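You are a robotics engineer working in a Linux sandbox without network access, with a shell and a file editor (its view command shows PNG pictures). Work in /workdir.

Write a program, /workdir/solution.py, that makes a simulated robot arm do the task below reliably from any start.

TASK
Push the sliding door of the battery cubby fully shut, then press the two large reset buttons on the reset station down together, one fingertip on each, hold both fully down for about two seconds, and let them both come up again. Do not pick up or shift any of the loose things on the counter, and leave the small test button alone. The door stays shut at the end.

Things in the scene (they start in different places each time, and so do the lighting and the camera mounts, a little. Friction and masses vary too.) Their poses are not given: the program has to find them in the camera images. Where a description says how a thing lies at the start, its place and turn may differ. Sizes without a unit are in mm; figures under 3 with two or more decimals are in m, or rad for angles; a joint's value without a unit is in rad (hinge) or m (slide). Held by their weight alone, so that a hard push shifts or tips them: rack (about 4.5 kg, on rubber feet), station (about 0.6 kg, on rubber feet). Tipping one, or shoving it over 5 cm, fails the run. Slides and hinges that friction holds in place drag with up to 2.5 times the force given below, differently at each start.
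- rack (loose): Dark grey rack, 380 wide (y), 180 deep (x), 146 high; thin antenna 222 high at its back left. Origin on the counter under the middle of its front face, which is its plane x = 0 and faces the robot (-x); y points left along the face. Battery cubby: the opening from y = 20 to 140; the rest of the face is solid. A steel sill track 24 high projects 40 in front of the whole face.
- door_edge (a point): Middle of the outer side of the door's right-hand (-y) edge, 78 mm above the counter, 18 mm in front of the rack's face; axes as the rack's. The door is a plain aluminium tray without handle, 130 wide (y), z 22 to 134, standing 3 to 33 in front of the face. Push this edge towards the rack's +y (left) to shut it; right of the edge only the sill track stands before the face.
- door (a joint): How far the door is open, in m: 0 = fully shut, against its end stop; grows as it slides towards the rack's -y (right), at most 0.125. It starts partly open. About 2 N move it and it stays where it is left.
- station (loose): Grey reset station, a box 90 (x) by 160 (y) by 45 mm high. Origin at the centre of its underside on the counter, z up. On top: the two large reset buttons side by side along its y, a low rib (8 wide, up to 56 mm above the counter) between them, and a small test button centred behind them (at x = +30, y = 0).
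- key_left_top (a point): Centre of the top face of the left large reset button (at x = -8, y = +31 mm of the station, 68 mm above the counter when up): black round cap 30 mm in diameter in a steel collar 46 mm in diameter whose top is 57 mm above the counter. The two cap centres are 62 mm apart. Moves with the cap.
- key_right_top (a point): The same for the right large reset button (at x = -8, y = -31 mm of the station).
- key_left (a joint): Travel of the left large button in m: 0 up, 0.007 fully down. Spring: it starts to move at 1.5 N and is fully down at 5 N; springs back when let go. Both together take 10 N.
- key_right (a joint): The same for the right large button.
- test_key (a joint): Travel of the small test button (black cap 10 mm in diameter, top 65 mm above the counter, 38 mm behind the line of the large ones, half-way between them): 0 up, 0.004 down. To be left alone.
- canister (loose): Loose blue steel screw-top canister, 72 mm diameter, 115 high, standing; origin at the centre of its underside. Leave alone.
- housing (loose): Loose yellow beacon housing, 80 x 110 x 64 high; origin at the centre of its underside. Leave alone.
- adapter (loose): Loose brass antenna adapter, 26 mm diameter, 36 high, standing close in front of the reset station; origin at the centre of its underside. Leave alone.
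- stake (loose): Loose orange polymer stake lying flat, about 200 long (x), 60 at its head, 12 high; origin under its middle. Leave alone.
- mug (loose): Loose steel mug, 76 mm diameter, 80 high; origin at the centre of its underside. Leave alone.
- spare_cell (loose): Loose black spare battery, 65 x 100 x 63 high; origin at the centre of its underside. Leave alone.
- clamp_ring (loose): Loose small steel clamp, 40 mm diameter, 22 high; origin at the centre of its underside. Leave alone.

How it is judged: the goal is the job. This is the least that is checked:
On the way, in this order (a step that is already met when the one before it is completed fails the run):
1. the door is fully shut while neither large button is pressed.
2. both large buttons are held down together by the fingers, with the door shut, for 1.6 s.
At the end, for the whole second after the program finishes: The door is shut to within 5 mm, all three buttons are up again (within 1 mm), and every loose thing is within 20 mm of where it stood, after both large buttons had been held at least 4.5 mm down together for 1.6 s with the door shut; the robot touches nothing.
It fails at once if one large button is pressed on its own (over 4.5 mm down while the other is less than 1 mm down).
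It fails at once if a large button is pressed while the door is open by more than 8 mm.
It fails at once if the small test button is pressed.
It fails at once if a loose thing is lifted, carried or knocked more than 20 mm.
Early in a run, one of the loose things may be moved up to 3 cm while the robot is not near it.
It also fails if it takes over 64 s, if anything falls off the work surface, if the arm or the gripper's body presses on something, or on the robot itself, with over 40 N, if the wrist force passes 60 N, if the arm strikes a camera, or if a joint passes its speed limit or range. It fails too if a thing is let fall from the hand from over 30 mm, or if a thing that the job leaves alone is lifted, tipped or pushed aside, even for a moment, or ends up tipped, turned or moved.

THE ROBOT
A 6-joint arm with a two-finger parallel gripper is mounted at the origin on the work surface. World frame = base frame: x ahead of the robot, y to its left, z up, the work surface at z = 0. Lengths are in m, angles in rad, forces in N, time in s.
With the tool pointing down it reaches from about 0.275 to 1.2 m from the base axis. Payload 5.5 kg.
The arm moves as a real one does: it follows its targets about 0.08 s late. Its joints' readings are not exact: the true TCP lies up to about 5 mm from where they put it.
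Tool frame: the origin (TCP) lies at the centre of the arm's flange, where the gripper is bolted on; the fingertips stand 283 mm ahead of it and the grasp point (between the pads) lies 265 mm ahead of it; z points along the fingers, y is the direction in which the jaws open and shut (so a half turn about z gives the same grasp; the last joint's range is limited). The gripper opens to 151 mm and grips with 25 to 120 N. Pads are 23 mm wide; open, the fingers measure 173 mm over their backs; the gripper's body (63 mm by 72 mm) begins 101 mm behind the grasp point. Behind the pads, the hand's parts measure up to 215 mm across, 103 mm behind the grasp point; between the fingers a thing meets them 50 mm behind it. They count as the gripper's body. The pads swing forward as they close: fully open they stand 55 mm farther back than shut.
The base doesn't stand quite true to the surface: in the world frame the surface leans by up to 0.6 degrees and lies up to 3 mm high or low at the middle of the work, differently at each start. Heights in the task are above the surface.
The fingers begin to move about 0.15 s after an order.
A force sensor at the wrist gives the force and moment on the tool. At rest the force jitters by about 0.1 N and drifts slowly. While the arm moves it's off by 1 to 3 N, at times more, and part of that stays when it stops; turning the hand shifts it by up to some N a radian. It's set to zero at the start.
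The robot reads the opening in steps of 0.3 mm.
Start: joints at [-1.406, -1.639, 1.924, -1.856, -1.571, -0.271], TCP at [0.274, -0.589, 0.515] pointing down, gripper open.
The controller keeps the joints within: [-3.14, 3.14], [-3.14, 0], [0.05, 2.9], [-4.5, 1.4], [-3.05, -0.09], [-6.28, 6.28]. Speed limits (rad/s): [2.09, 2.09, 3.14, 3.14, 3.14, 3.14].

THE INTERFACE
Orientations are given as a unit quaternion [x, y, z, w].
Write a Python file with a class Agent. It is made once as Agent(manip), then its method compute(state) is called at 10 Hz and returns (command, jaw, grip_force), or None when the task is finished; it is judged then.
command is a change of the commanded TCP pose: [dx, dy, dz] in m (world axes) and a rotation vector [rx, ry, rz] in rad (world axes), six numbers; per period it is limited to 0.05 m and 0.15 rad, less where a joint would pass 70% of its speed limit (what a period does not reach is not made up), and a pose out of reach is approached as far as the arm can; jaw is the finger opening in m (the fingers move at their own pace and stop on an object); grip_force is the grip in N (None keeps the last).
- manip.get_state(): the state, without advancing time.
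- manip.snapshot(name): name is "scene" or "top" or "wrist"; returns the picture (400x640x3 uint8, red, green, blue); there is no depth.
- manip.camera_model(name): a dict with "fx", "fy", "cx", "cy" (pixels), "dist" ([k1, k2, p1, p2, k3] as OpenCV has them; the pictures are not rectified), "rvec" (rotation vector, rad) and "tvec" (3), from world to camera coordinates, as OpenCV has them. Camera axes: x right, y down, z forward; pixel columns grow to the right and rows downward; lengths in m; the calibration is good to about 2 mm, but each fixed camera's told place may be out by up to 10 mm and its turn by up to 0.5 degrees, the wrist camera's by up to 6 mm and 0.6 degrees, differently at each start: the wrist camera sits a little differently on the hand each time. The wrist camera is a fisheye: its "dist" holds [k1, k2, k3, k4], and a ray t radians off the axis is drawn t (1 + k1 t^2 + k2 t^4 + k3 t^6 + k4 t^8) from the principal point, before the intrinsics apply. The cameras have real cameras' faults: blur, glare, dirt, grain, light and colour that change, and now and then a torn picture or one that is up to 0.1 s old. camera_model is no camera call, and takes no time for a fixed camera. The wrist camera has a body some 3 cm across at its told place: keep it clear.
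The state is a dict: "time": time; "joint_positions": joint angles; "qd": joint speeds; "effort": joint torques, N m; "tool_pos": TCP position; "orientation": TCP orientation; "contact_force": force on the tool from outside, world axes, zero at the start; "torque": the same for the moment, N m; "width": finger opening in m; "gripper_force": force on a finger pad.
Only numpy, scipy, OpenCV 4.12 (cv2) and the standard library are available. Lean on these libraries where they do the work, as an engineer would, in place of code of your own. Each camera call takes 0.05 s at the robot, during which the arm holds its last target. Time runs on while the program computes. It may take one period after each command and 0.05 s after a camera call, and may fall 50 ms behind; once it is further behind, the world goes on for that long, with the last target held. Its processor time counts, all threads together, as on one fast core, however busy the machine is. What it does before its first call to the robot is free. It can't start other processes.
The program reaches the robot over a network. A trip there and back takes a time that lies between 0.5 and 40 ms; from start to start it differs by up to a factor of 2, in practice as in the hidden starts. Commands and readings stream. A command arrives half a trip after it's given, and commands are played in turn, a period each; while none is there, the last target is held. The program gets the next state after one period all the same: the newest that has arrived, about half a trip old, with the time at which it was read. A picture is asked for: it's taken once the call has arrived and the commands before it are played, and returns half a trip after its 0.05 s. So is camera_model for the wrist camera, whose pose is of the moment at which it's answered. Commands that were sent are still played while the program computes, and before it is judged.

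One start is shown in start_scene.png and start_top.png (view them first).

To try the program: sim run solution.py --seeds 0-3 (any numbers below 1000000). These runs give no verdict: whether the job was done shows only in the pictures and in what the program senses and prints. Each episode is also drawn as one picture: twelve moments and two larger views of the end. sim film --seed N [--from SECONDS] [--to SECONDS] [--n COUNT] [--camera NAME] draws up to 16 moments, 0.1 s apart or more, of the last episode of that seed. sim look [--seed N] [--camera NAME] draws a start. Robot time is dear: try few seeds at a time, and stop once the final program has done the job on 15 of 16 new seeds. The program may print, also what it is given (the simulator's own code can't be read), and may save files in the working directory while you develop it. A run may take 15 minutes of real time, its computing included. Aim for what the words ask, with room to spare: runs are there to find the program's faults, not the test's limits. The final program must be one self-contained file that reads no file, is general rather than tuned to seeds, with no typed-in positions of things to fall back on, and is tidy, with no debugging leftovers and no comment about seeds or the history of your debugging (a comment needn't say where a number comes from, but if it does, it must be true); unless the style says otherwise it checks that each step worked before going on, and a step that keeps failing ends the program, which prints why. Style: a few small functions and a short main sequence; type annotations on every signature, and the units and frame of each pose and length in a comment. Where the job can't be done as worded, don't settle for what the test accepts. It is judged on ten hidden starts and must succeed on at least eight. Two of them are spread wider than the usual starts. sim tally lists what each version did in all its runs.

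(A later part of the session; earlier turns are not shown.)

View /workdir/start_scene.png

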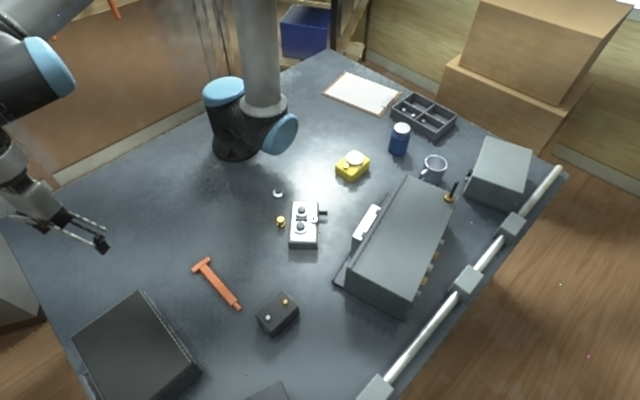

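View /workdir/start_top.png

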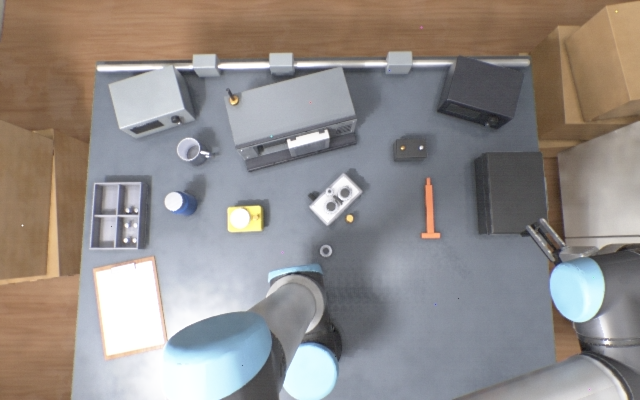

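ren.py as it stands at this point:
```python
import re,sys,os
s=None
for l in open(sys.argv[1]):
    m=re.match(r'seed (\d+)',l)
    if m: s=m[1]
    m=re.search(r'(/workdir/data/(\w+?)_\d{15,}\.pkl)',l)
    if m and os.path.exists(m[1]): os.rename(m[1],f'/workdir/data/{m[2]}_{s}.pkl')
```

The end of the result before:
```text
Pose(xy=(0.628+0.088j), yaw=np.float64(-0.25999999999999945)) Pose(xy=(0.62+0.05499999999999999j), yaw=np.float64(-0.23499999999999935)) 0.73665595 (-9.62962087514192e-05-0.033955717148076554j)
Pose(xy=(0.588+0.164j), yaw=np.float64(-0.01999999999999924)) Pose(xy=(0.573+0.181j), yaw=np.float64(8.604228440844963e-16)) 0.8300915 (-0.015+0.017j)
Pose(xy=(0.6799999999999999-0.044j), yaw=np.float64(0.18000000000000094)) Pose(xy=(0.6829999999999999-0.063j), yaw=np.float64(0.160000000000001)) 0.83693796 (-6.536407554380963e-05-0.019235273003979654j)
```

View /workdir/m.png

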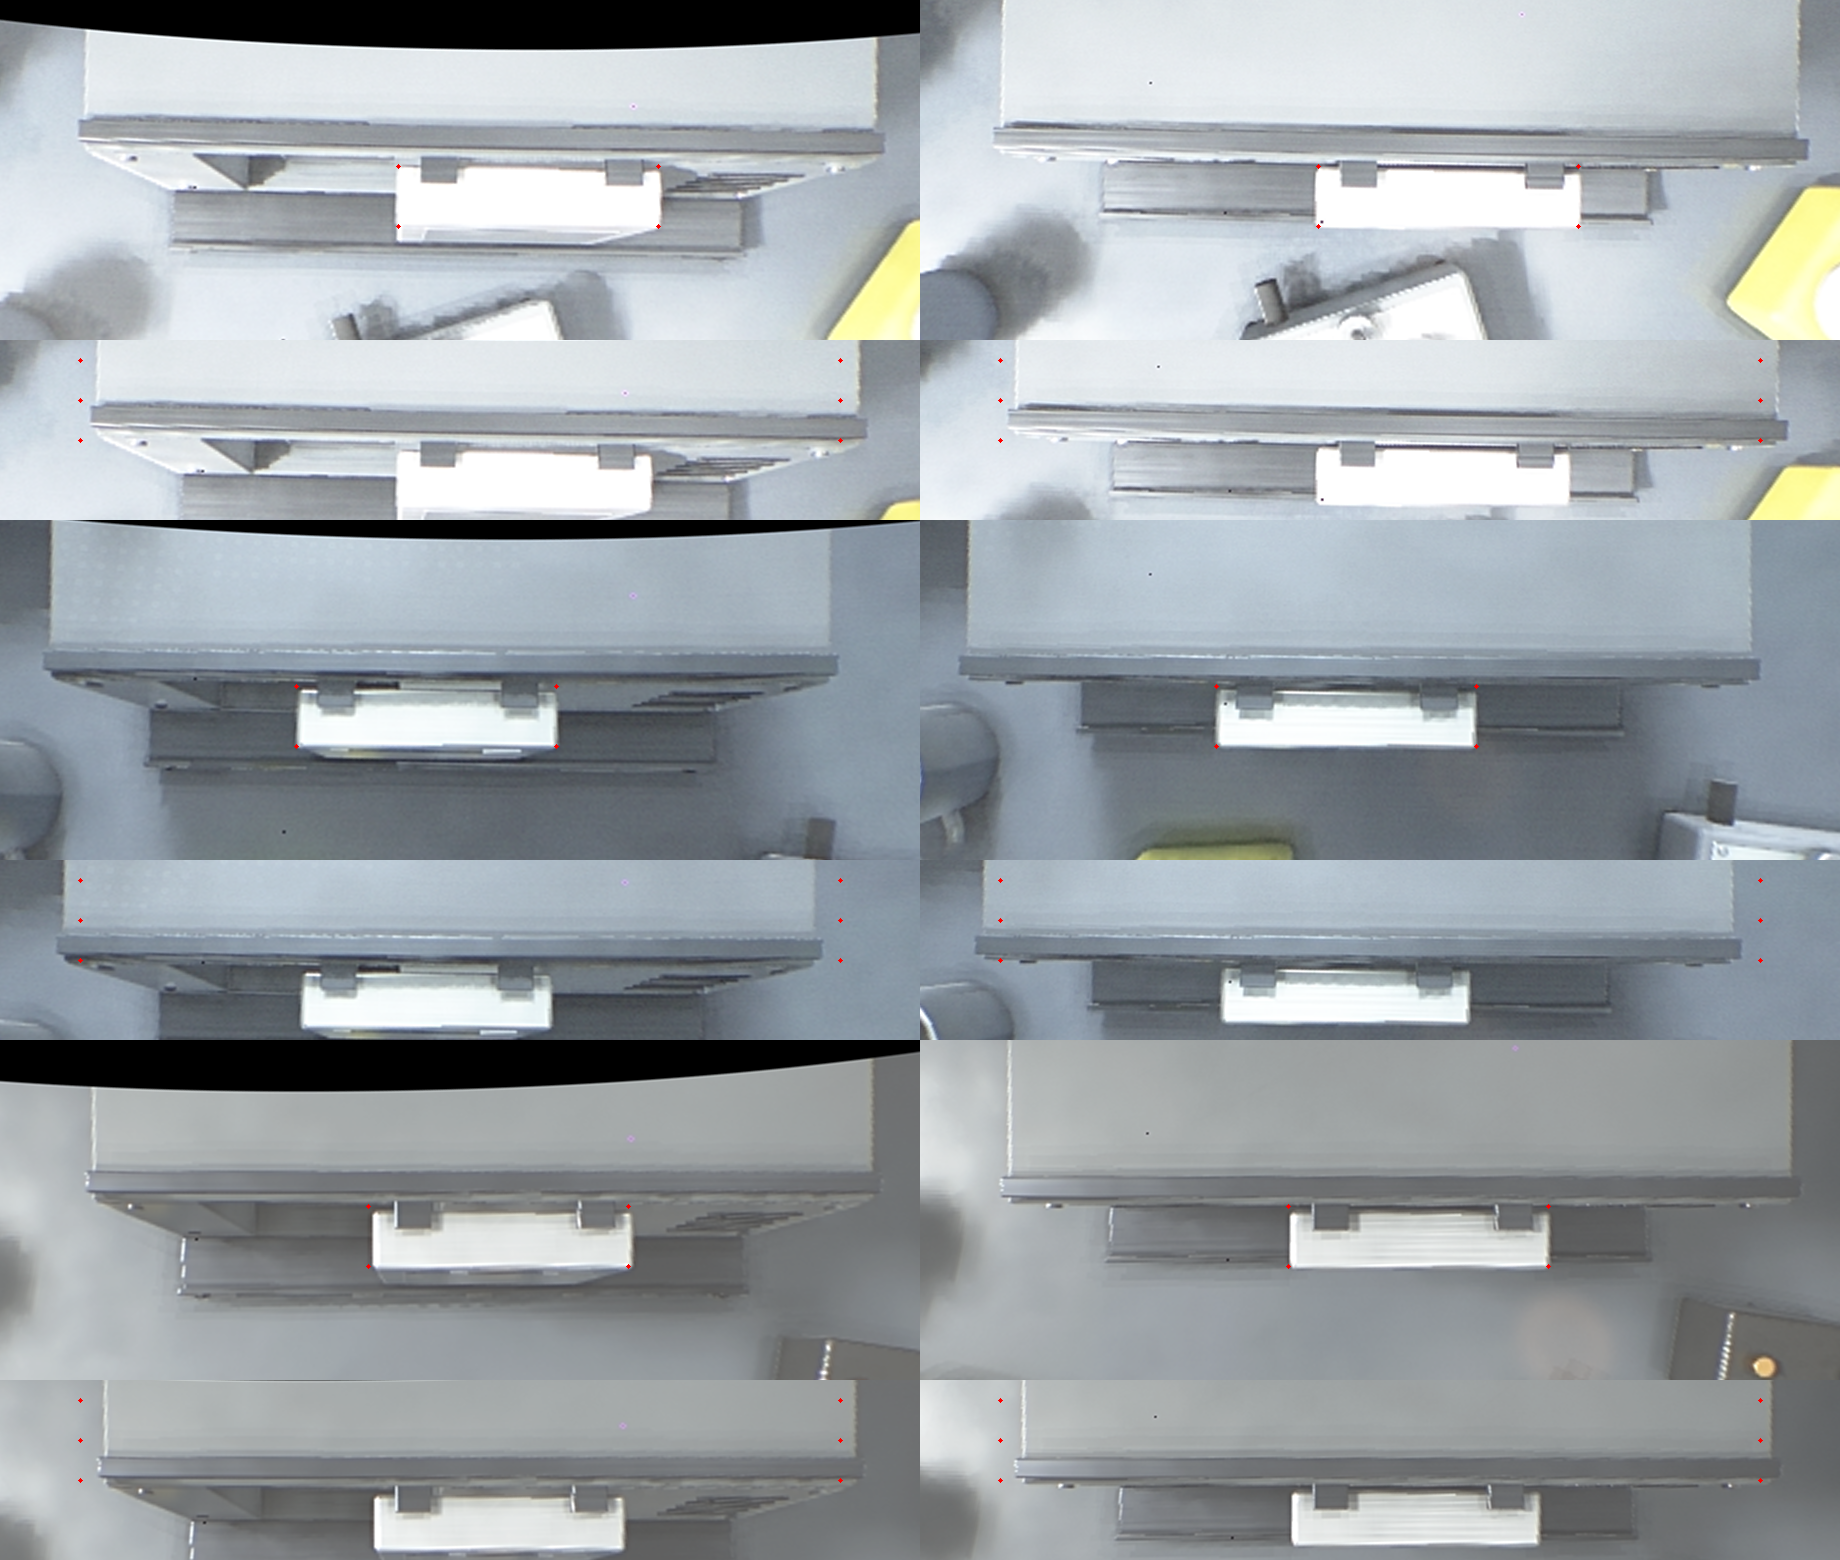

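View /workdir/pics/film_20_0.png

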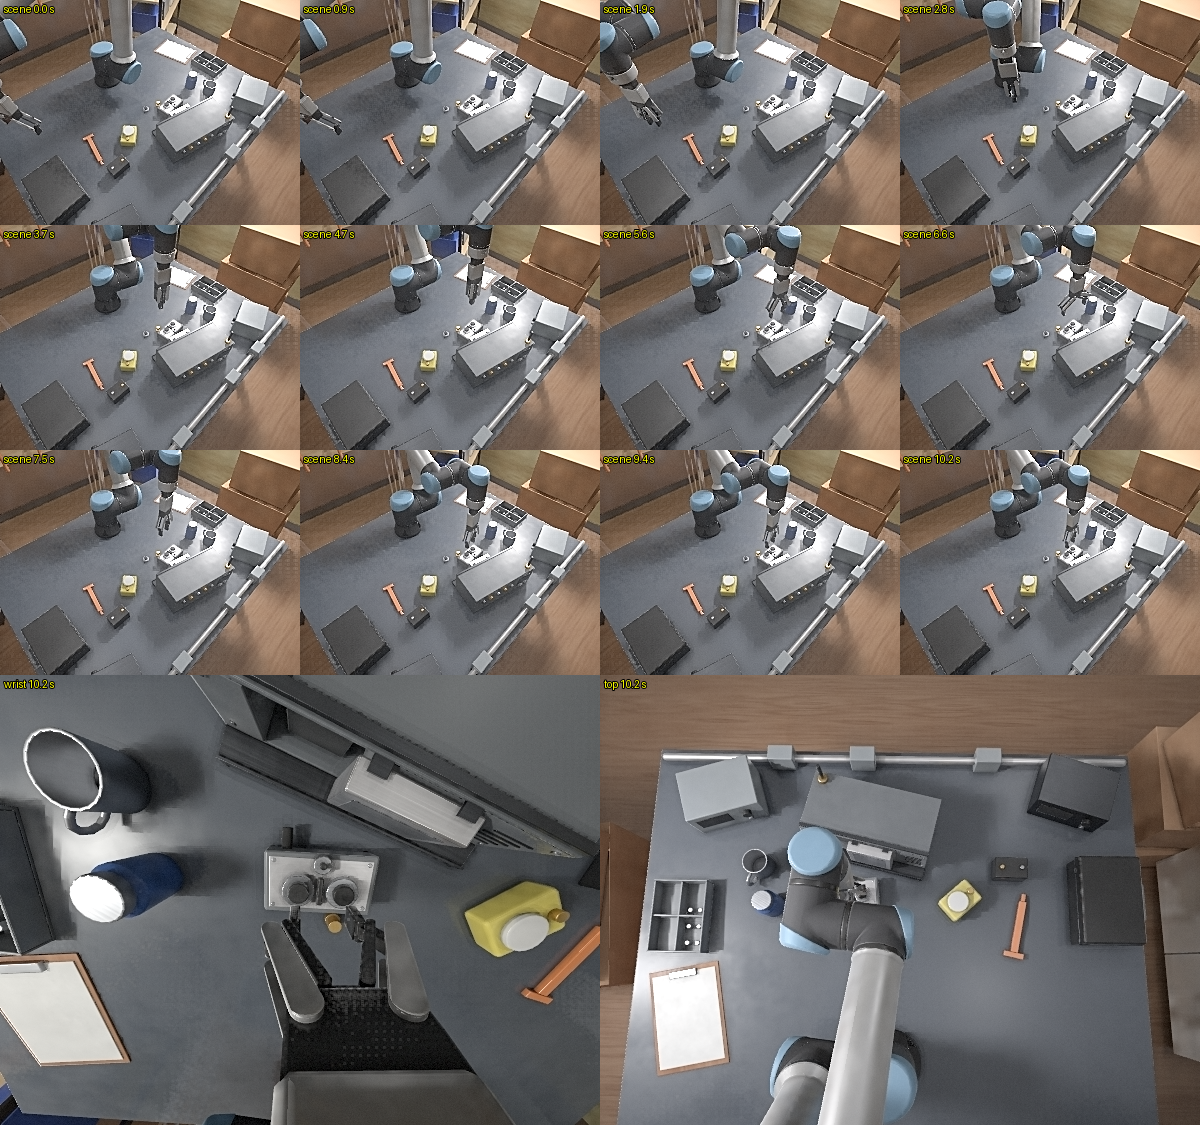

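```bash
cd /workdir; cat > solution.py <<'E'
"""Shut the rack's sliding door, then hold both large reset buttons down for two seconds.

The fixed cameras find the rack and the station roughly, the wrist camera finds them closely,
and the wrist force ends each push. Units are m, rad, N and s. A point or direction in a
horizontal plane is the complex number x + iy; every height z is above the counter.
"""
from collections.abc import Callable, Generator
from typing import Any, NamedTuple

import cv2
import numpy as np
from scipy.ndimage import maximum_filter
from scipy.spatial.transform import Rotation

Command = tuple[np.ndarray, float, float]  # TCP step (m and rad, world axes), jaw (m), grip (N)
Motion = Generator[Command, None, Any]  # yields one command per period

PERIOD = 0.1  # s
GRIP = 80.0  # N
TIP_REACH = 0.283  # m from the TCP to the shut fingertips, along the tool's z
FINGER_THICKNESS = 0.011  # m along the tool's y
CLEAR_Z = 0.19  # m, height of the fingertips for travelling and looking
CREEP = 0.004  # m/s when a hard stop is near
LOOK_SHIFTS = (0j, 0.03j, -0.03j)  # m, frame of the thing looked at: one viewpoint per try

RACK_LOOK = -0.11 + 0j  # m, rack frame: fingertips here put the camera above the sill
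DOOR_HALF_WIDTH = 0.065  # m along the rack's y
DOOR_SHUT_Y = 0.08  # m, rack frame: the door's middle when it covers the cubby
DOOR_TOLERANCE = 0.004  # m, largest opening seen that counts as shut
PUSH_X, PUSH_Z = -0.026, 0.10  # m, rack frame: the line along which the fingertips push

STATION_LOOK = -0.03 + 0j  # m, station frame: fingertips here do not hide the station
KEY_X, KEY_Y, KEY_Z = -0.008, 0.031, 0.068  # m, station frame: top of the left cap
KEY_JAW = 0.053  # m, opening that puts a fingertip on each cap


class StepFailed(Exception):
    """A step did not work; the message says why."""


class Pose(NamedTuple):
    """The frame of a thing that stands on the counter."""
    origin: complex  # m, world
    axis: complex  # its x axis in the world; the length is its apparent size over its true size

    def to_world(self, point: complex) -> complex:
        """Take a point (m) from this frame to the world."""
        return self.origin + self.axis * point


class Edge(NamedTuple):
    """One point of a thing's outline."""
    point: complex  # m, the thing's frame
    normal: complex  # unit vector, the thing's frame
    z: float  # m
    contrast: int  # +1: brighter along the normal, -1: darker, 0: either


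class View(NamedTuple):
    """A grey picture and the model of the camera that took it."""
    image: np.ndarray
    model: dict[str, Any]


# ---------------------------------------------------------------- seeing

def polyline(corners: list[complex], z: float, contrast: int, pitch: float) -> list[Edge]:
    """Edge points a pitch (m) apart through corners (m, the thing's frame) at height z (m)."""
    edges = []
    for a, b in zip(corners, corners[1:]):
        count, normal = round(abs(b - a) / pitch), 1j * (b - a) / abs(b - a)
        edges += [Edge(a + (b - a) * (i + 0.5) / count, normal, z, contrast) for i in range(count)]
    return edges


def dark_disc(centre: complex, radius: float, z: float, count: int) -> list[Edge]:
    """Edge points round a dark disc; centre, radius and z in m, the thing's frame."""
    return [Edge(centre + radius * u, u, z, 1) for u in np.exp(2j * np.pi * np.arange(count) / count)]


# Outlines in m, each in its thing's frame. The door's is the rack's, slid to the door's middle.
SILL = polyline([0.19j, -0.04 + 0.19j, -0.04 - 0.19j, -0.19j], 0.024, 0, 0.015)
RACK = SILL + polyline([0.19j, -0.19j, 0.18 - 0.19j, 0.18 + 0.19j, 0.19j], 0.146, 0, 0.015)
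RACK_FRONT = (SILL + polyline([0.19j, -0.19j], 0.146, 0, 0.015)
              + polyline([0.012 + 0.19j, 0.012 - 0.19j], 0.146, 1, 0.015)
              + polyline([0.09 + 0.19j, 0.015 + 0.19j], 0.146, 0, 0.005)
              + polyline([0.015 - 0.19j, 0.09 - 0.19j], 0.146, 0, 0.005))
DOOR = polyline([-0.006 + 0.065j, -0.033 + 0.065j, -0.033 - 0.065j, -0.006 - 0.065j], 0.134, 1, 0.003)
STATION = (polyline([0.045 + 0.08j, -0.045 + 0.08j, -0.045 - 0.08j, 0.045 - 0.08j, 0.045 + 0.08j],
                    0.045, 0, 0.01)
           + dark_disc(complex(KEY_X, KEY_Y), 0.015, KEY_Z, 20)
           + dark_disc(complex(KEY_X, -KEY_Y), 0.015, KEY_Z, 20)
           + dark_disc(0.03 + 0j, 0.005, 0.065, 8))


def edge_field(view: View, corner: complex, size: int, cell: float, z: float) -> np.ndarray:
    """Contrast-normalised gradient of the picture, laid on the level plane at height z (m).

    The grid has size x size cells of side cell (m) from corner (m, world); rows run along y.
    """
    model = view.model
    intrinsics = np.array([[model["fx"], 0, model["cx"]], [0, model["fy"], model["cy"]], [0, 0, 1]])
    grid_to_world = np.array([[cell, 0, corner.real], [0, cell, corner.imag], [0, 0, z]])
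    grid_to_camera = Rotation.from_rotvec(model["rvec"]).as_matrix() @ grid_to_world
    grid_to_camera[:, 2] += model["tvec"]
    lens = cv2.fisheye if len(model["dist"]) == 4 else cv2
    maps = lens.initUndistortRectifyMap(intrinsics, np.asarray(model["dist"], float), np.eye(3),
                                        np.linalg.inv(grid_to_camera), (size, size), cv2.CV_32FC1)
    plane = cv2.remap(view.image, *maps, cv2.INTER_LINEAR, borderMode=cv2.BORDER_REPLICATE)
    dy, dx = np.gradient(cv2.GaussianBlur(plane, (0, 0), 1.0))
    strength = np.hypot(dx, dy)
    return (dx + 1j * dy) / (strength + cv2.blur(strength, (25, 25)) + 0.3)


def edge_scores(view: View, outline: list[Edge], centre: complex, span: int, cell: float,
                axes: np.ndarray) -> np.ndarray:
    """Fit (at most 1) by [axis, y, x], for origins within span cells (m) of centre (m, world)."""
    pad = int(max(abs(edge.point) for edge in outline) * np.abs(axes).max() / cell) + 1
    corner, size = centre - (span + pad) * cell * (1 + 1j), 2 * span + 1
    signed = {z: edge_field(view, corner, size + 2 * pad, cell, z) for z in {e.z for e in outline}}
    unsigned = {z: g * g / (np.abs(g) + 1e-6) for z, g in signed.items()}  # doubled angles
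    scores = np.zeros((len(axes), size, size), np.float32)
    for score, axis in zip(scores, axes.tolist()):
        for point, normal, z, contrast in outline:
            shift, normal = point * axis / cell, complex(normal * axis / abs(axis))
            row, col = pad + round(shift.imag), pad + round(shift.real)
            field, weight = (signed[z], contrast / normal) if contrast else (unsigned[z], normal ** -2)
            score += (field[row:row + size, col:col + size] * weight).real
    return scores / len(outline)


def match(views: list[View], outline: list[Edge], guess: Pose, reach: float, cell: float,
          turn: float = 0.0, zoom: float = 0.0, slack: float = 0.0) -> tuple[Pose, float]:
    """Best pose (world) and its fit within reach (m), turn (rad) and zoom (ratio) of the guess.

    The search goes in steps of cell (m); the views may disagree by slack (m) each.
    """
    span, step = round(reach / cell), cell / max(abs(edge.point) for edge in outline)
    turns, zooms = (step * np.arange(-round(v / step), round(v / step) + 1) for v in (turn, zoom))
    axes = guess.axis * np.exp(np.add.outer(1j * turns, zooms)).ravel()
    window = 2 * round(slack / cell) + 1
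    scores = [edge_scores(view, outline, guess.origin, span, cell, axes) for view in views]
    fit = sum(0.1 * s + 0.9 * maximum_filter(s, (1, window, window)) for s in scores) / len(views)
    index, row, col = np.unravel_index(fit.argmax(), fit.shape)
    return Pose(guess.origin + cell * complex(col - span, row - span), axes[index]), float(fit.max())


def refine(view: View, name: str, outline: list[Edge], guess: Pose, turn: float) -> Pose:
    """Close pose (world) of a thing in a wrist view, from a guess up to turn (rad) out."""
    pose, _ = match([view], outline, guess, reach=0.07, cell=0.0025, turn=turn, zoom=0.04)
    pose, fit = match([view], outline, pose, reach=0.005, cell=0.001, turn=0.03, zoom=0.02)
    if fit < 0.3:
        raise StepFailed(f"the wrist camera cannot make out the {name} (fit {fit:.2f})")
    return pose


def find_door(view: View, rack_guess: Pose) -> tuple[Pose, float]:
    """The door's pose (world) and how far it is open (m), from a wrist view above the sill."""
    rack = refine(view, "rack", RACK_FRONT, rack_guess, turn=0.2)
    door, fit = match([view], DOOR, rack, reach=0.1, cell=0.001)
    middle = (door.origin - rack.origin) / rack.axis  # m, rack frame
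    if fit < 0.3 or abs(middle.real) > 0.015:
        raise StepFailed(f"the wrist camera cannot make out the door on the rack (fit {fit:.2f})")
    return door, DOOR_SHUT_Y - middle.imag


# ---------------------------------------------------------------- moving

class Robot:
    """Pictures and simple motions, all with the tool pointing down."""

    def __init__(self, manip: Any) -> None:
        self.manip = manip
        self.state: dict[str, Any] = {}
        self.jaw = 0.0  # m, ordered opening

    def view(self, camera: str) -> View:
        """The median of three pictures, which drops a torn one and some grain."""
        shots = [self.manip.snapshot(camera).mean(axis=2, dtype=np.float32) for _ in range(3)]
        return View(np.median(shots, axis=0), self.manip.camera_model(camera))

    def rest(self, seconds: float) -> Motion:
        """Hold the target; return the mean wrist force (N, world axes) meanwhile."""
        forces = []
        for _ in range(round(seconds / PERIOD)):
            yield np.zeros(6), self.jaw, GRIP
            forces.append(self.state["contact_force"])
        return np.mean(forces, axis=0)

    def glide(self, change: np.ndarray) -> Motion:
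        """Change the TCP pose smoothly (m and rad, world axes) and let the arm settle."""
        count = int(max(5, np.linalg.norm(change[:3]) / 0.02, np.linalg.norm(change[3:]) / 0.06)) + 1
        for share in -np.diff(np.cos(np.linspace(0, np.pi, count + 1))) / 2:
            yield share * change, self.jaw, GRIP
        yield from self.rest(0.4)

    def move(self, place: complex, z: float, axis: complex) -> Motion:
        """Bring the shut fingertips to place and z (m, world), the tool's x along axis (world)."""
        goal = np.array([place.real, place.imag, z + TIP_REACH])
        down = Rotation.from_euler("xz", [np.pi, np.angle(axis)])
        turn = down * Rotation.from_quat(self.state["orientation"]).inv()
        yield from self.glide(np.r_[goal - self.state["tool_pos"], turn.as_rotvec()])
        if np.linalg.norm(goal - self.state["tool_pos"]) > 0.003:
            raise StepFailed(f"the TCP did not reach {goal.round(3)}")

    def rise(self) -> Motion:
        """Go straight up to the clear height."""
        yield from self.glide(np.array([0, 0, CLEAR_Z + TIP_REACH - self.state["tool_pos"][2], 0, 0, 0]))

    def push(self, direction: np.ndarray, distance: float, speed: float, limit: float,
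             zero: np.ndarray) -> Motion:
        """Go up to distance (m) along direction (unit, world) at speed (m/s).

        Return True as soon as the force against it, less zero (N, world axes), passes limit (N).
        """
        count = max(0, int(np.ceil(distance / (speed * PERIOD))))
        for _ in range(count):
            yield np.r_[direction * distance / count, 0, 0, 0], self.jaw, GRIP
            if (zero - self.state["contact_force"]) @ direction > limit:
                return True
        return False


# ---------------------------------------------------------------- the job

def survey(robot: Robot) -> Motion:
    """Return rough poses (world) of the rack and the station from the fixed cameras."""
    yield from robot.rest(PERIOD)
    views = [robot.view("top"), robot.view("scene")]
    area = Pose(0.6 + 0j, 1 + 0j)  # world: middle of the searched square, half the arm's reach ahead
    rack, rack_fit = match(views, RACK, area, reach=0.4, cell=0.004, turn=0.9, slack=0.008)
    station, station_fit = match(views, STATION, area, reach=0.55, cell=0.004, turn=np.pi / 2, slack=0.008)
    if min(rack_fit, station_fit) < 0.2:
        raise StepFailed(f"poor fit of the rack ({rack_fit:.2f}) or the station ({station_fit:.2f})")
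    return rack, station


def shut_door(robot: Robot, rack: Pose, shift: complex) -> Motion:
    """Push the door to its stop and see that it is shut; rack: world, shift: m, rack frame."""
    lookout = rack.to_world(RACK_LOOK + shift)  # m, world
    run_up, margin = 0.02, 0.012  # m along the rack's y: before the door's edge, round its stop
    yield from robot.move(lookout, CLEAR_Z, rack.axis)
    door, opening = find_door(robot.view("wrist"), rack)
    left = np.array([-door.axis.imag, door.axis.real, 0]) / abs(door.axis)  # the rack's y, world
    start = door.to_world(complex(PUSH_X, -DOOR_HALF_WIDTH - FINGER_THICKNESS - run_up))  # m, world

    yield from robot.move(start, PUSH_Z + 0.07, door.axis)
    zero = yield from robot.rest(0.2)
    if (yield from robot.push(np.array([0, 0, -1]), 0.07, 0.03, 6.0, zero)):
        raise StepFailed("the fingers met something on the way down beside the door")
    stopped = yield from robot.push(left, run_up + opening - margin, 0.03, 12.0, zero)
    stopped = stopped or (yield from robot.push(left, 2.5 * margin, CREEP, 9.0, zero))
    yield from robot.rest(0.3)
    yield from robot.glide(np.r_[-margin * left, 0, 0, 0])
    yield from robot.rise()
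    if not stopped:
        raise StepFailed("the door's end stop was not felt")

    yield from robot.move(lookout, CLEAR_Z, rack.axis)
    _, opening = find_door(robot.view("wrist"), rack)
    if opening > DOOR_TOLERANCE:
        raise StepFailed(f"the door is still {1000 * opening:.0f} mm open")


def press_buttons(robot: Robot, guess: Pose, shift: complex) -> Motion:
    """Press, hold and release both large buttons; guess: world, shift: m, station frame."""
    robot.jaw = KEY_JAW
    down = np.array([0, 0, -1])
    yield from robot.move(guess.to_world(STATION_LOOK + shift), CLEAR_Z, guess.axis)
    station = refine(robot.view("wrist"), "station", STATION, guess, turn=np.pi)
    axis = station.axis * np.sign((station.axis / guess.axis).real)
    yield from robot.move(station.to_world(KEY_X), CLEAR_Z, axis)
    yield from robot.move(station.to_world(KEY_X), KEY_Z + 0.01, axis)
    zero = yield from robot.rest(0.3)
    if not (yield from robot.push(down, 0.035, CREEP, 13.0, zero)):
        raise StepFailed("no buttons")
    yield from robot.rest(2.0)
    yield from robot.push(-down, 0.012, 0.015, 99.0, zero)
    yield from robot.rise()


def attempt(robot: Robot, name: str, step: Callable[[complex], Motion]) -> Motion:
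    """Run a step until it works, once per viewpoint shift at most; return what it returns."""
    for shift in LOOK_SHIFTS:
        try:
            return (yield from step(shift))
        except StepFailed as failure:
            print(f"{name}: {failure}")
            yield from robot.rise()
    raise StepFailed(f"{name} failed {len(LOOK_SHIFTS)} times")


def job(robot: Robot) -> Motion:
    """The main sequence."""
    try:
        rack, station = yield from attempt(robot, "finding the things", lambda _: survey(robot))
        yield from attempt(robot, "shutting the door", lambda shift: shut_door(robot, rack, shift))
        yield from attempt(robot, "pressing the buttons", lambda shift: press_buttons(robot, station, shift))
        print("Done: door shut, both buttons held down and released.")
    except StepFailed as failure:
        print(f"Stopped: {failure}.")


class Agent:
    """Plays the job one command per period."""

    def __init__(self, manip: Any) -> None:
        self.robot = Robot(manip)
        self.commands = job(self.robot)

    def compute(self, state: dict[str, Any]) -> Command | None:
        """The next command, or None when the job has ended."""
        self.robot.state = state
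        return next(self.commands, None)
E
cat > wrap.txt <<'E'

import pickle,time
_L={'views':[],'log':[],'match':[]}
_view=Robot.view
def _v(self,c):
    v=_view(self,c); _L['views'].append((c,self.state['time'],v.image.astype('f2'),v.model)); return v
Robot.view=_v
_match=match
def match(views,outline,*a,**k):
    p,f=_match(views,outline,*a,**k)
    n=[n for n in ('RACK','RACK_FRONT','DOOR','STATION') if globals()[n] is outline][0]
    _L['match'].append((len(_L['views'])-1,n,tuple(p),f,k['cell'])); return p,f
_fd=find_door
def find_door(*a):
    d,o=_fd(*a); print(f'opening {o*1000:.1f}'); return d,o
_A=Agent
class Agent(_A):
    def compute(self,st):
        c=super().compute(st)
        g=self.commands; names=[]
        while g is not None and g.gi_frame: names.append(f'{g.gi_code.co_name}:{g.gi_frame.f_lineno}'); g=g.gi_yieldfrom
        _L['log'].append((st,c,names))
        if c is None:
            f=f'/workdir/data/run_{time.time_ns()}.pkl'; pickle.dump(_L,open(f,'wb')); print(f)
        return c
E
cat > go.sh <<'E'
cat solution.py wrap.txt > dev.py; sim run dev.py --seeds $1 > log.txt; python3 ren.py log.txt; grep -v -e 'data/run' -e printed: log.txt | sed 's/(forces smoothed.*limit)//'
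E
cat > tr.py <<'E'
import pickle,sys,numpy as np
np.set_printoptions(precision=1,suppress=True,floatmode='fixed',linewidth=200)
L=pickle.load(open(f'data/run_{sys.argv[1]}.pkl','rb'))
for i,n,p,f,c in L['match']: print(i,n,f'{p[0]:.4f} yaw {np.angle(p[1]):.3f} s {abs(p[1]):.3f} fit {f:.2f}')
for st,c,n in L['log']:
    if st['tool_pos'][2]<.39 and float(sys.argv[2])<=st['time']<=float(sys.argv[3]): print(f"{st['time']:.2f}",st['tool_pos']*1000,st['contact_force'],f"{st['width']*1000:.1f} {st['gripper_force']:.0f}",st['torque']*100,n[2:3])
E
bash go.sh 0-1; python3 tr.py 0 0 99
```

```text
seed 0: ran (33.98 s, 3.06 s of it while the program computed)
  peaks : {'wrist_N': 22.1, 'joint_speed': 0.31}
    opening 107.7
    opening 1.0
    Done: door shut, both buttons held down and released.
seed 1: ran (34.52 s, 3.12 s of it while the program computed)
  peaks : {'wrist_N': 22.71, 'joint_speed': 0.36}
    opening 74.9
    opening 0.1
    Done: door shut, both buttons held down and released.
seed 0 drawn, picture: /workdir/pics/film_22_0.png
seed 1 drawn, picture: /workdir/pics/film_22_1.png
2 run
1 RACK 0.6240+0.0840j yaw -0.234 s 1.000 fit 0.46
1 STATION 0.4960+0.1200j yaw 0.089 s 1.000 fit 0.46
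2 RACK_FRONT 0.6315+0.0815j yaw -0.270 s 1.000 fit 0.60
2 RACK_FRONT 0.6295+0.0805j yaw -0.251 s 1.000 fit 0.62
2 DOOR 0.6195+0.0545j yaw -0.251 s 1.000 fit 0.78
3 RACK_FRONT 0.6290+0.0790j yaw -0.246 s 1.012 fit 0.62
3 RACK_FRONT 0.6290+0.0800j yaw -0.246 s 1.007 fit 0.62
3 DOOR 0.6450+0.1580j yaw -0.246 s 1.007 fit 0.77
4 STATION 0.4935+0.1175j yaw 0.089 s 1.000 fit 0.65
4 STATION 0.4935+0.1165j yaw 0.089 s 1.011 fit 0.66
11.25 [570.5 -32.1 389.2] [-7.2 -1.8  0.0] 0.0 0 [-5.3 24.7  6.2] ['shut_door:249']
11.35 [570.5 -32.1 386.3] [-7.4 -1.9  0.0] 0.0 0 [-5.3 24.9  4.8] ['shut_door:251']
11.45 [570.6 -31.7 383.6] [-7.5 -2.6 -1.1] 0.0 0 [-15.8  27.5   4.9] ['shut_door:251']
11.55 [571.1 -29.5 382.9] [-7.1 -1.8 -0.0] -0.0 0 [-7.4 24.6  5.0] ['shut_door:251']
11.65 [571.9 -26.7 383.0] [-7.1 -1.8  0.4] -0.0 0 [-5.3 24.0  5.3] ['shut_door:251']
11.75 [572.6 -23.8 383.0] [-7.0 -2.5  0.1] 0.0 0 [-7.3 22.6  5.0] ['shut_door:251']
11.85 [573.4 -20.9 383.0] [-7.4 -2.2  0.2] -0.0 0 [-5.4 25.4  6.0] ['shut_door:251']
11.95 [574.1 -18.0 383.0] [-6.6 -2.1 -0.3] -0.0 0 [-4.1 24.8  5.4] ['shut_door:251']
12.05 [574.8 -15.3 383.0] [-8.6 -6.0 -0.7] -0.0 2 [-153.0   67.4    3.8] ['shut_door:251']
12.15 [575.5 -12.4 383.0] [-8.4 -6.1 -0.1] -0.0 2 [-154.7   79.7    4.9] ['shut_door:251']
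12.25 [576.3  -9.6 383.0] [-8.9 -5.6  0.1] -0.0 2 [-152.0   90.8    5.9] ['shut_door:251']
12.35 [577.0  -6.7 383.0] [-9.0 -5.7  0.2] -0.0 2 [-148.6  100.1    5.9] ['shut_door:251']
12.45 [577.7  -3.8 383.0] [-10.0  -5.8   0.8] -0.0 2 [-146.1  110.1    6.5] ['shut_door:251']
12.55 [578.4  -0.9 383.0] [-9.8 -5.5  1.1] -0.0 2 [-144.0  118.4    6.3] ['shut_door:251']
12.65 [579.2   1.9 383.0] [-10.0  -5.6   1.2] -0.0 2 [-141.7  127.7    7.1] ['shut_door:251']
12.75 [579.9   4.8 382.9] [-10.8  -5.8   1.6] -0.0 2 [-137.3  139.5    6.8] ['shut_door:251']
12.85 [580.6   7.7 382.9] [-11.0  -5.6   1.6] -0.0 2 [-135.9  150.3    6.7] ['shut_door:251']
12.95 [581.4  10.6 382.9] [-11.1  -5.8   1.9] -0.0 2 [-132.3  161.4   10.3] ['shut_door:251']
13.05 [582.1  13.4 382.9] [-11.3  -5.6   2.1] -0.0 2 [-129.4  170.9    9.1] ['shut_door:251']
13.15 [582.8  16.3 382.9] [-11.3  -5.6   2.2] -0.0 2 [-126.7  181.2    8.4] ['shut_door:251']
13.25 [583.5  19.2 382.9] [-11.9  -5.3   2.6] -0.0 2 [-122.0  194.0    9.5] ['shut_door:251']
13.35 [584.3  22.1 382.9] [-12.1  -5.3   3.0] -0.0 3 [-120.1  206.6   11.3] ['shut_door:251']
13.45 [585.0  25.0 382.9] [-12.9  -4.7   3.5] -0.0 3 [-116.8  218.9   11.9] ['shut_door:251']
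13.55 [585.7  27.8 382.9] [-13.1  -4.8   3.3] -0.0 3 [-113.3  229.2   12.6] ['shut_door:251']
13.65 [586.4  30.7 382.9] [-13.5  -4.9   3.4] -0.0 3 [-109.5  240.5   13.5] ['shut_door:251']
13.75 [587.2  33.6 382.9] [-13.8  -4.8   4.1] -0.0 3 [-106.7  253.2   13.5] ['shut_door:251']
13.85 [587.9  36.5 382.9] [-14.2  -4.8   4.3] -0.0 3 [-101.9  267.1   14.1] ['shut_door:251']
13.95 [588.6  39.4 382.9] [-14.9  -4.7   4.7] -0.0 3 [-101.1  280.0   14.5] ['shut_door:251']
14.05 [589.3  42.2 382.9] [-15.0  -4.3   4.8] -0.0 3 [-96.4 291.3  16.4] ['shut_door:251']
14.15 [590.0  45.1 382.9] [-15.2  -4.0   5.2] -0.0 3 [-93.8 304.6  15.8] ['shut_door:251']
14.25 [590.8  48.0 382.9] [-14.3  -4.9   5.2] -0.0 3 [-101.0  280.0   14.5] ['shut_door:251']
14.35 [591.5  50.9 382.9] [-15.1  -4.6   5.4] -0.0 3 [-91.9 308.8  17.3] ['shut_door:251']
14.45 [592.2  53.7 382.9] [-14.8  -4.7   5.2] -0.0 3 [-94.8 291.9  15.5] ['shut_door:251']
14.55 [593.0  56.6 382.9] [-15.3  -4.5   5.6] -0.0 3 [-88.9 313.4  17.9] ['shut_door:251']
14.65 [593.7  59.5 382.9] [-15.1  -4.8   5.4] -0.0 3 [-94.1 300.1  16.4] ['shut_door:251']
14.75 [594.4  62.4 382.9] [-15.6  -4.7   5.8] -0.0 4 [-90.3 319.0  17.1] ['shut_door:251']
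14.85 [595.2  65.2 382.9] [-15.3  -4.7   5.4] -0.0 3 [-91.8 308.7  16.4] ['shut_door:251']
14.95 [595.9  68.1 382.9] [-15.8  -4.6   5.7] -0.0 4 [-87.5 322.0  17.4] ['shut_door:251']
15.05 [596.7  71.0 382.9] [-15.4  -4.8   6.0] -0.0 3 [-91.0 311.0  16.0] ['shut_door:251']
15.15 [597.4  73.9 382.9] [-16.2  -4.2   6.0] -0.0 4 [-88.8 325.2  17.0] ['shut_door:251']
15.25 [598.1  76.7 382.9] [-15.4  -4.3   6.0] -0.0 4 [-90.3 318.3  15.6] ['shut_door:252']
15.35 [598.8  79.4 382.9] [-13.5  -4.3   4.8] -0.0 3 [-80.6 255.7  14.0] ['shut_door:252']
15.45 [599.1  80.3 382.9] [-14.1  -4.4   5.2] -0.0 3 [-91.5 275.3  13.8] ['shut_door:252']
15.55 [599.2  80.7 382.9] [-14.5  -4.9   4.9] -0.0 3 [-92.8 281.1  16.9] ['shut_door:252']
15.65 [599.3  81.1 382.9] [-14.2  -4.9   5.1] -0.0 3 [-93.3 283.2  16.0] ['shut_door:252']
15.75 [599.4  81.4 382.9] [-14.3  -4.7   5.1] -0.0 3 [-92.1 284.8  15.7] ['shut_door:252']
15.85 [599.5  81.8 382.9] [-14.5  -4.4   5.4] -0.0 3 [-91.4 286.6  15.6] ['shut_door:252']
15.95 [599.6  82.2 382.9] [-14.5  -4.3   5.3] -0.0 3 [-90.0 286.8  14.1] ['shut_door:252']
16.05 [599.7  82.6 382.9] [-14.8  -4.5   5.3] -0.0 3 [-90.0 290.3  14.8] ['shut_door:252']
16.15 [599.7  83.0 382.9] [-14.7  -4.5   5.3] -0.0 3 [-90.3 292.3  15.5] ['shut_door:252']
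16.25 [599.8  83.4 382.9] [-14.6  -4.5   5.4] -0.0 3 [-88.4 293.6  15.8] ['shut_door:252']
16.35 [599.9  83.8 382.9] [-14.8  -4.4   5.6] -0.0 3 [-89.5 296.2  14.5] ['shut_door:252']
16.45 [600.0  84.2 382.9] [-15.0  -4.5   5.5] -0.0 3 [-87.3 296.8  16.0] ['shut_door:252']
16.55 [600.1  84.5 382.9] [-15.0  -4.2   5.7] -0.0 3 [-88.6 299.1  14.8] ['shut_door:252']
16.65 [600.2  84.9 382.9] [-15.0  -4.4   5.7] -0.0 3 [-87.4 300.4  15.8] ['shut_door:252']
16.75 [600.3  85.3 382.9] [-16.4  -6.8   6.4] -0.0 5 [-181.0  347.3   15.8] ['shut_door:252']
16.85 [600.4  85.6 382.9] [-17.5  -9.4   7.1] -0.0 6 [-271.2  389.5   16.6] ['shut_door:253']
16.95 [600.5  85.8 382.9] [-18.3 -11.7   7.5] -0.0 7 [-349.3  423.9   17.5] ['shut_door:253']
17.05 [600.5  85.8 382.9] [-18.5 -12.0   7.6] -0.0 7 [-355.3  427.6   17.5] ['shut_door:253']
17.15 [600.5  85.8 382.9] [-18.7 -12.1   7.5] -0.0 7 [-354.0  428.9   17.3] ['shut_door:254']
17.25 [600.5  85.7 382.9] [-18.4 -10.9   7.4] -0.0 7 [-325.6  414.5   17.0] ['shut_door:254']
17.35 [600.3  85.1 382.9] [-15.4  -5.4   5.7] -0.0 4 [-125.7  318.2   16.2] ['shut_door:254']
17.45 [600.0  83.4 383.0] [-7.2 -1.7 -0.1] -0.0 0 [-2.6 21.6  5.5] ['shut_door:254']
17.55 [599.4  80.7 383.0] [-7.1 -1.5 -0.6] -0.0 0 [-6.0 23.2  4.5] ['shut_door:254']
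17.65 [598.6  77.9 383.0] [-7.2 -1.8 -0.4] 0.0 0 [-8.8 25.2  5.5] ['shut_door:254']
17.75 [598.1  75.7 383.0] [-7.4 -2.0 -0.2] 0.0 0 [-10.2  25.6   6.0] ['shut_door:254']
17.85 [597.8  74.7 383.0] [-7.3 -1.7 -0.4] 0.0 0 [-8.0 25.5  4.0] ['shut_door:254']
17.95 [597.8  74.6 383.0] [-7.3 -1.6 -0.1] -0.0 0 [-4.8 24.8  5.0] ['shut_door:254']
18.05 [597.8  74.6 383.0] [-7.2 -1.7 -0.0] 0.0 0 [-4.8 25.1  5.1] ['shut_door:254']
18.15 [597.8  74.6 383.0] [-7.1 -1.7  0.0] 0.0 0 [-4.0 24.3  6.6] ['shut_door:255']
18.25 [597.7  74.6 383.5] [-7.7 -2.0 -1.5] 0.0 0 [-5.3 26.1  5.5] ['shut_door:255']
18.35 [597.7  74.6 389.0] [-7.1 -1.8 -2.2] -0.0 0 [-5.7 26.9  5.0] ['shut_door:255']
24.03 [485.3 115.8 371.8] [-10.1  -4.0  -3.5] 52.9 0 [-12.8  34.3   7.0] ['press_buttons:273']
24.13 [485.3 115.8 362.3] [-9.1 -3.9 -1.8] 52.9 0 [-13.1  32.9   7.5] ['press_buttons:273']
24.23 [485.3 115.8 360.8] [-9.0 -4.0  0.0] 52.9 0 [-13.5  29.5   8.3] ['press_buttons:273']
24.33 [485.4 115.8 360.9] [-8.9 -4.2  0.2] 52.9 0 [-12.7  30.8   9.2] ['press_buttons:273']
24.43 [485.4 115.8 361.0] [-8.8 -4.2  0.1] 52.9 0 [-12.1  31.1   7.4] ['press_buttons:274']
24.53 [485.4 115.8 361.0] [-9.0 -4.2  0.1] 52.9 0 [-12.4  30.3   7.0] ['press_buttons:274']
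24.63 [485.4 115.8 361.0] [-9.1 -4.1 -0.1] 52.9 0 [-13.2  29.6   7.3] ['press_buttons:274']
24.73 [485.4 115.8 361.0] [-9.1 -4.2  0.2] 52.9 0 [-13.3  30.6   7.7] ['press_buttons:275']
24.83 [485.4 115.8 361.0] [-9.1 -3.9  0.3] 52.9 0 [-13.6  31.1   7.7] ['press_buttons:275']
24.93 [485.4 115.8 360.7] [-9.1 -3.9  0.1] 52.9 0 [-12.3  31.3   8.8] ['press_buttons:275']
25.03 [485.4 115.8 360.3] [-8.9 -4.0  0.0] 52.9 0 [-12.6  32.3   8.7] ['press_buttons:275']
25.13 [485.4 115.8 359.9] [-9.0 -4.0  0.0] 52.9 0 [-13.3  30.9   8.4] ['press_buttons:275']
25.23 [485.4 115.8 359.5] [-8.9 -4.4  0.1] 52.9 0 [-12.2  31.6   8.9] ['press_buttons:275']
25.33 [485.4 115.8 359.1] [-9.2 -4.0 -0.0] 52.9 0 [-12.6  30.0   7.5] ['press_buttons:275']
25.43 [485.4 115.8 358.7] [-9.0 -4.0  0.2] 52.9 0 [-12.0  31.0   7.1] ['press_buttons:275']
25.53 [485.4 115.8 358.3] [-9.2 -4.0  0.2] 52.9 0 [-13.3  29.6   7.8] ['press_buttons:275']
25.63 [485.4 115.8 357.9] [-9.1 -4.2  0.2] 52.9 0 [-12.1  30.8   7.6] ['press_buttons:275']
25.73 [485.4 115.8 357.5] [-9.2 -4.1  0.5] 52.9 0 [-12.2  30.2   8.6] ['press_buttons:275']
25.83 [485.4 115.8 357.1] [-8.9 -4.2  0.3] 52.9 0 [-10.0  30.6   8.1] ['press_buttons:275']
25.93 [485.4 115.8 356.7] [-8.9 -4.3  0.2] 52.9 0 [-12.5  31.0   8.7] ['press_buttons:275']
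26.03 [485.4 115.8 356.3] [-9.0 -4.2  0.4] 52.9 0 [-13.1  31.0   8.3] ['press_buttons:275']
26.13 [485.4 115.8 355.9] [-9.2 -4.1 -0.1] 52.9 0 [-12.6  31.6   8.3] ['press_buttons:275']
26.23 [485.4 115.8 355.5] [-9.0 -4.3  0.1] 52.9 0 [-12.8  30.6   7.6] ['press_buttons:275']
26.33 [485.4 115.8 355.1] [-8.9 -4.2  0.2] 52.9 0 [-13.4  31.2   7.0] ['press_buttons:275']
26.43 [485.4 115.8 354.7] [-9.0 -4.2  0.0] 52.9 0 [-11.7  32.2   8.4] ['press_buttons:275']
26.53 [485.4 115.8 354.3] [-9.0 -4.1  0.1] 52.9 0 [-12.0  31.0   9.9] ['press_buttons:275']
26.63 [485.4 115.8 353.9] [-9.1 -4.0 -0.1] 52.9 0 [-12.5  31.5   8.6] ['press_buttons:275']
26.73 [485.4 115.8 353.5] [-9.2 -4.2  0.1] 52.9 0 [-14.1  31.1   6.2] ['press_buttons:275']
26.83 [485.4 115.8 353.1] [-9.3 -4.1  0.2] 52.9 0 [-13.0  31.0   8.6] ['press_buttons:275']
26.93 [485.4 115.8 352.7] [-9.1 -4.0  0.6] 52.9 0 [-11.5  35.2   9.9] ['press_buttons:275']
27.03 [485.5 115.8 352.3] [-9.8 -4.3  1.9] 52.9 1 [-7.9 60.1  8.7] ['press_buttons:275']
27.13 [485.5 115.8 352.0] [-10.6  -4.1   3.1] 52.9 2 [-8.1 91.2 10.2] ['press_buttons:275']
27.23 [485.5 115.8 351.6] [-10.9  -3.9   3.3] 52.9 2 [-5.5 99.1  9.7] ['press_buttons:275']
27.33 [485.5 115.8 351.2] [-11.0  -3.8   3.7] 52.9 2 [ -5.9 106.7  10.3] ['press_buttons:275']
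27.43 [485.5 115.8 350.8] [-11.1  -3.9   4.3] 52.9 2 [ -5.3 114.9   9.9] ['press_buttons:275']
27.53 [485.5 115.8 350.5] [-11.3  -3.8   4.8] 52.9 2 [ -4.1 123.1  11.0] ['press_buttons:275']
27.63 [485.5 115.8 350.1] [-11.6  -3.7   5.2] 52.9 2 [ -3.2 132.9  11.0] ['press_buttons:275']
27.73 [485.5 115.8 349.7] [-11.9  -3.7   5.4] 52.9 3 [ -2.1 141.6   9.7] ['press_buttons:275']
27.83 [485.5 115.8 349.3] [-12.3  -3.6   5.7] 52.9 3 [  0.8 146.5  10.3] ['press_buttons:275']
27.93 [485.5 115.8 348.9] [-12.6  -4.0   6.3] 52.9 3 [  0.5 157.0  10.4] ['press_buttons:275']
28.03 [485.5 115.8 348.5] [-12.4  -3.6   6.9] 52.9 3 [  0.7 164.0  10.9] ['press_buttons:275']
28.13 [485.5 115.8 348.1] [-12.8  -3.5   7.1] 52.9 3 [  2.2 171.8  10.8] ['press_buttons:275']
28.23 [485.5 115.8 347.7] [-13.0  -3.7   7.2] 52.9 4 [  3.3 179.5   9.7] ['press_buttons:275']
28.33 [485.5 115.8 347.4] [-13.0  -3.5   7.7] 52.9 4 [  3.8 187.9   9.8] ['press_buttons:275']
28.43 [485.5 115.8 347.0] [-13.5  -3.6   8.1] 52.9 4 [  5.3 194.8   9.8] ['press_buttons:275']
28.53 [485.5 115.8 346.6] [-13.4  -3.6   8.6] 52.9 4 [  5.1 203.7  11.1] ['press_buttons:275']
28.63 [485.5 115.8 346.2] [-13.6  -3.6   8.9] 52.9 4 [  6.8 211.9   8.3] ['press_buttons:275']
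28.73 [485.5 115.8 345.8] [-13.8  -3.4   9.1] 52.9 5 [  8.6 219.9  11.3] ['press_buttons:275']
28.83 [485.5 115.8 345.5] [-15.8  -3.5  13.6] 52.9 7 [ 21.8 302.1  12.4] ['press_buttons:277']
28.93 [485.5 115.8 345.3] [-19.8  -3.5  20.4] 52.9 10 [ 39.0 457.1  14.0] ['press_buttons:277']
29.03 [485.6 115.8 345.3] [-17.9  -3.6  18.5] 52.9 9 [ 35.8 381.6  12.7] ['press_buttons:277']
29.13 [485.6 115.8 345.3] [-18.2  -3.6  18.7] 52.9 9 [ 35.9 384.5  12.1] ['press_buttons:277']
29.23 [485.6 115.8 345.3] [-17.9  -3.4  18.5] 52.9 9 [ 37.2 385.4  12.0] ['press_buttons:277']
29.33 [485.6 115.8 345.3] [-18.1  -3.6  18.6] 52.9 9 [ 33.7 384.8  12.4] ['press_buttons:277']
29.43 [485.6 115.8 345.3] [-18.1  -3.6  18.6] 52.9 9 [ 33.9 386.2  13.7] ['press_buttons:277']
29.53 [485.6 115.8 345.3] [-18.1  -3.4  18.4] 52.9 9 [ 35.4 385.1  12.2] ['press_buttons:277']
29.63 [485.6 115.8 345.3] [-18.0  -3.6  18.5] 52.9 9 [ 34.3 384.4  13.5] ['press_buttons:277']
29.73 [485.6 115.8 345.3] [-17.9  -3.5  18.7] 52.9 9 [ 34.8 385.1  12.7] ['press_buttons:277']
29.83 [485.6 115.8 345.3] [-18.1  -3.6  18.4] 52.9 9 [ 35.7 385.4  13.0] ['press_buttons:277']
29.93 [485.6 115.8 345.3] [-17.9  -3.5  18.6] 52.9 9 [ 34.8 384.7  13.7] ['press_buttons:277']
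30.03 [485.6 115.8 345.3] [-18.1  -3.5  18.5] 52.9 9 [ 34.6 385.2  13.5] ['press_buttons:277']
30.13 [485.6 115.8 345.3] [-18.1  -3.6  18.4] 52.9 9 [ 35.5 385.2  15.1] ['press_buttons:277']
30.23 [485.6 115.8 345.3] [-18.1  -3.6  18.5] 52.9 9 [ 35.8 384.2  13.0] ['press_buttons:277']
30.33 [485.6 115.8 345.3] [-18.2  -3.5  18.7] 52.9 9 [ 35.3 384.8  12.7] ['press_buttons:277']
30.43 [485.6 115.8 345.3] [-18.1  -3.8  18.6] 52.9 9 [ 34.9 385.7  14.1] ['press_buttons:277']
30.53 [485.6 115.8 345.3] [-17.9  -3.5  18.7] 52.9 9 [ 33.9 385.5  13.5] ['press_buttons:277']
30.63 [485.6 115.8 345.3] [-18.1  -3.7  18.6] 52.9 9 [ 34.0 384.3  12.7] ['press_buttons:277']
30.73 [485.6 115.8 345.3] [-17.9  -3.7  18.5] 52.9 9 [ 36.2 385.7  13.3] ['press_buttons:277']
30.83 [485.6 115.8 345.3] [-17.9  -3.5  18.5] 52.9 9 [ 35.9 385.1  11.4] ['press_buttons:278']
30.93 [485.6 115.8 345.4] [-15.8  -3.6  14.2] 52.9 7 [ 21.2 299.4  13.1] ['press_buttons:278']
31.03 [485.5 115.8 346.4] [-13.0  -3.6   8.4] 52.9 4 [  9.1 176.3   9.9] ['press_buttons:278']
31.13 [485.5 115.8 347.8] [-12.2  -3.8   7.1] 52.9 4 [  4.6 149.6   9.9] ['press_buttons:278']
31.23 [485.5 115.8 349.3] [-11.0  -3.3   5.6] 52.9 3 [  1.4 123.0   9.0] ['press_buttons:278']
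31.33 [485.5 115.8 350.7] [-10.6  -3.7   4.4] 52.9 2 [-4.1 92.8 10.5] ['press_buttons:278']
31.43 [485.5 115.8 352.2] [-9.9 -4.2  2.8] 52.9 1 [-5.7 62.8  9.2] ['press_buttons:278']
31.53 [485.5 115.8 353.6] [-8.9 -4.0  0.1] 52.9 0 [-11.3  30.7   7.1] ['press_buttons:278']
31.63 [485.4 115.8 355.0] [-9.0 -3.9  0.0] 52.9 0 [-11.2  30.5   7.5] ['press_buttons:279']
31.73 [485.4 115.8 357.0] [-9.0 -3.6 -0.9] 52.9 0 [-13.1  32.1   9.1] ['press_buttons:279']
31.83 [485.3 115.8 364.6] [-9.1 -3.3 -3.5] 52.9 0 [-13.1  34.7   7.7] ['press_buttons:279']
31.93 [485.4 115.8 384.0] [-9.9 -4.5 -2.6] 52.9 0 [-12.2  32.7   8.4] ['press_buttons:279']
```

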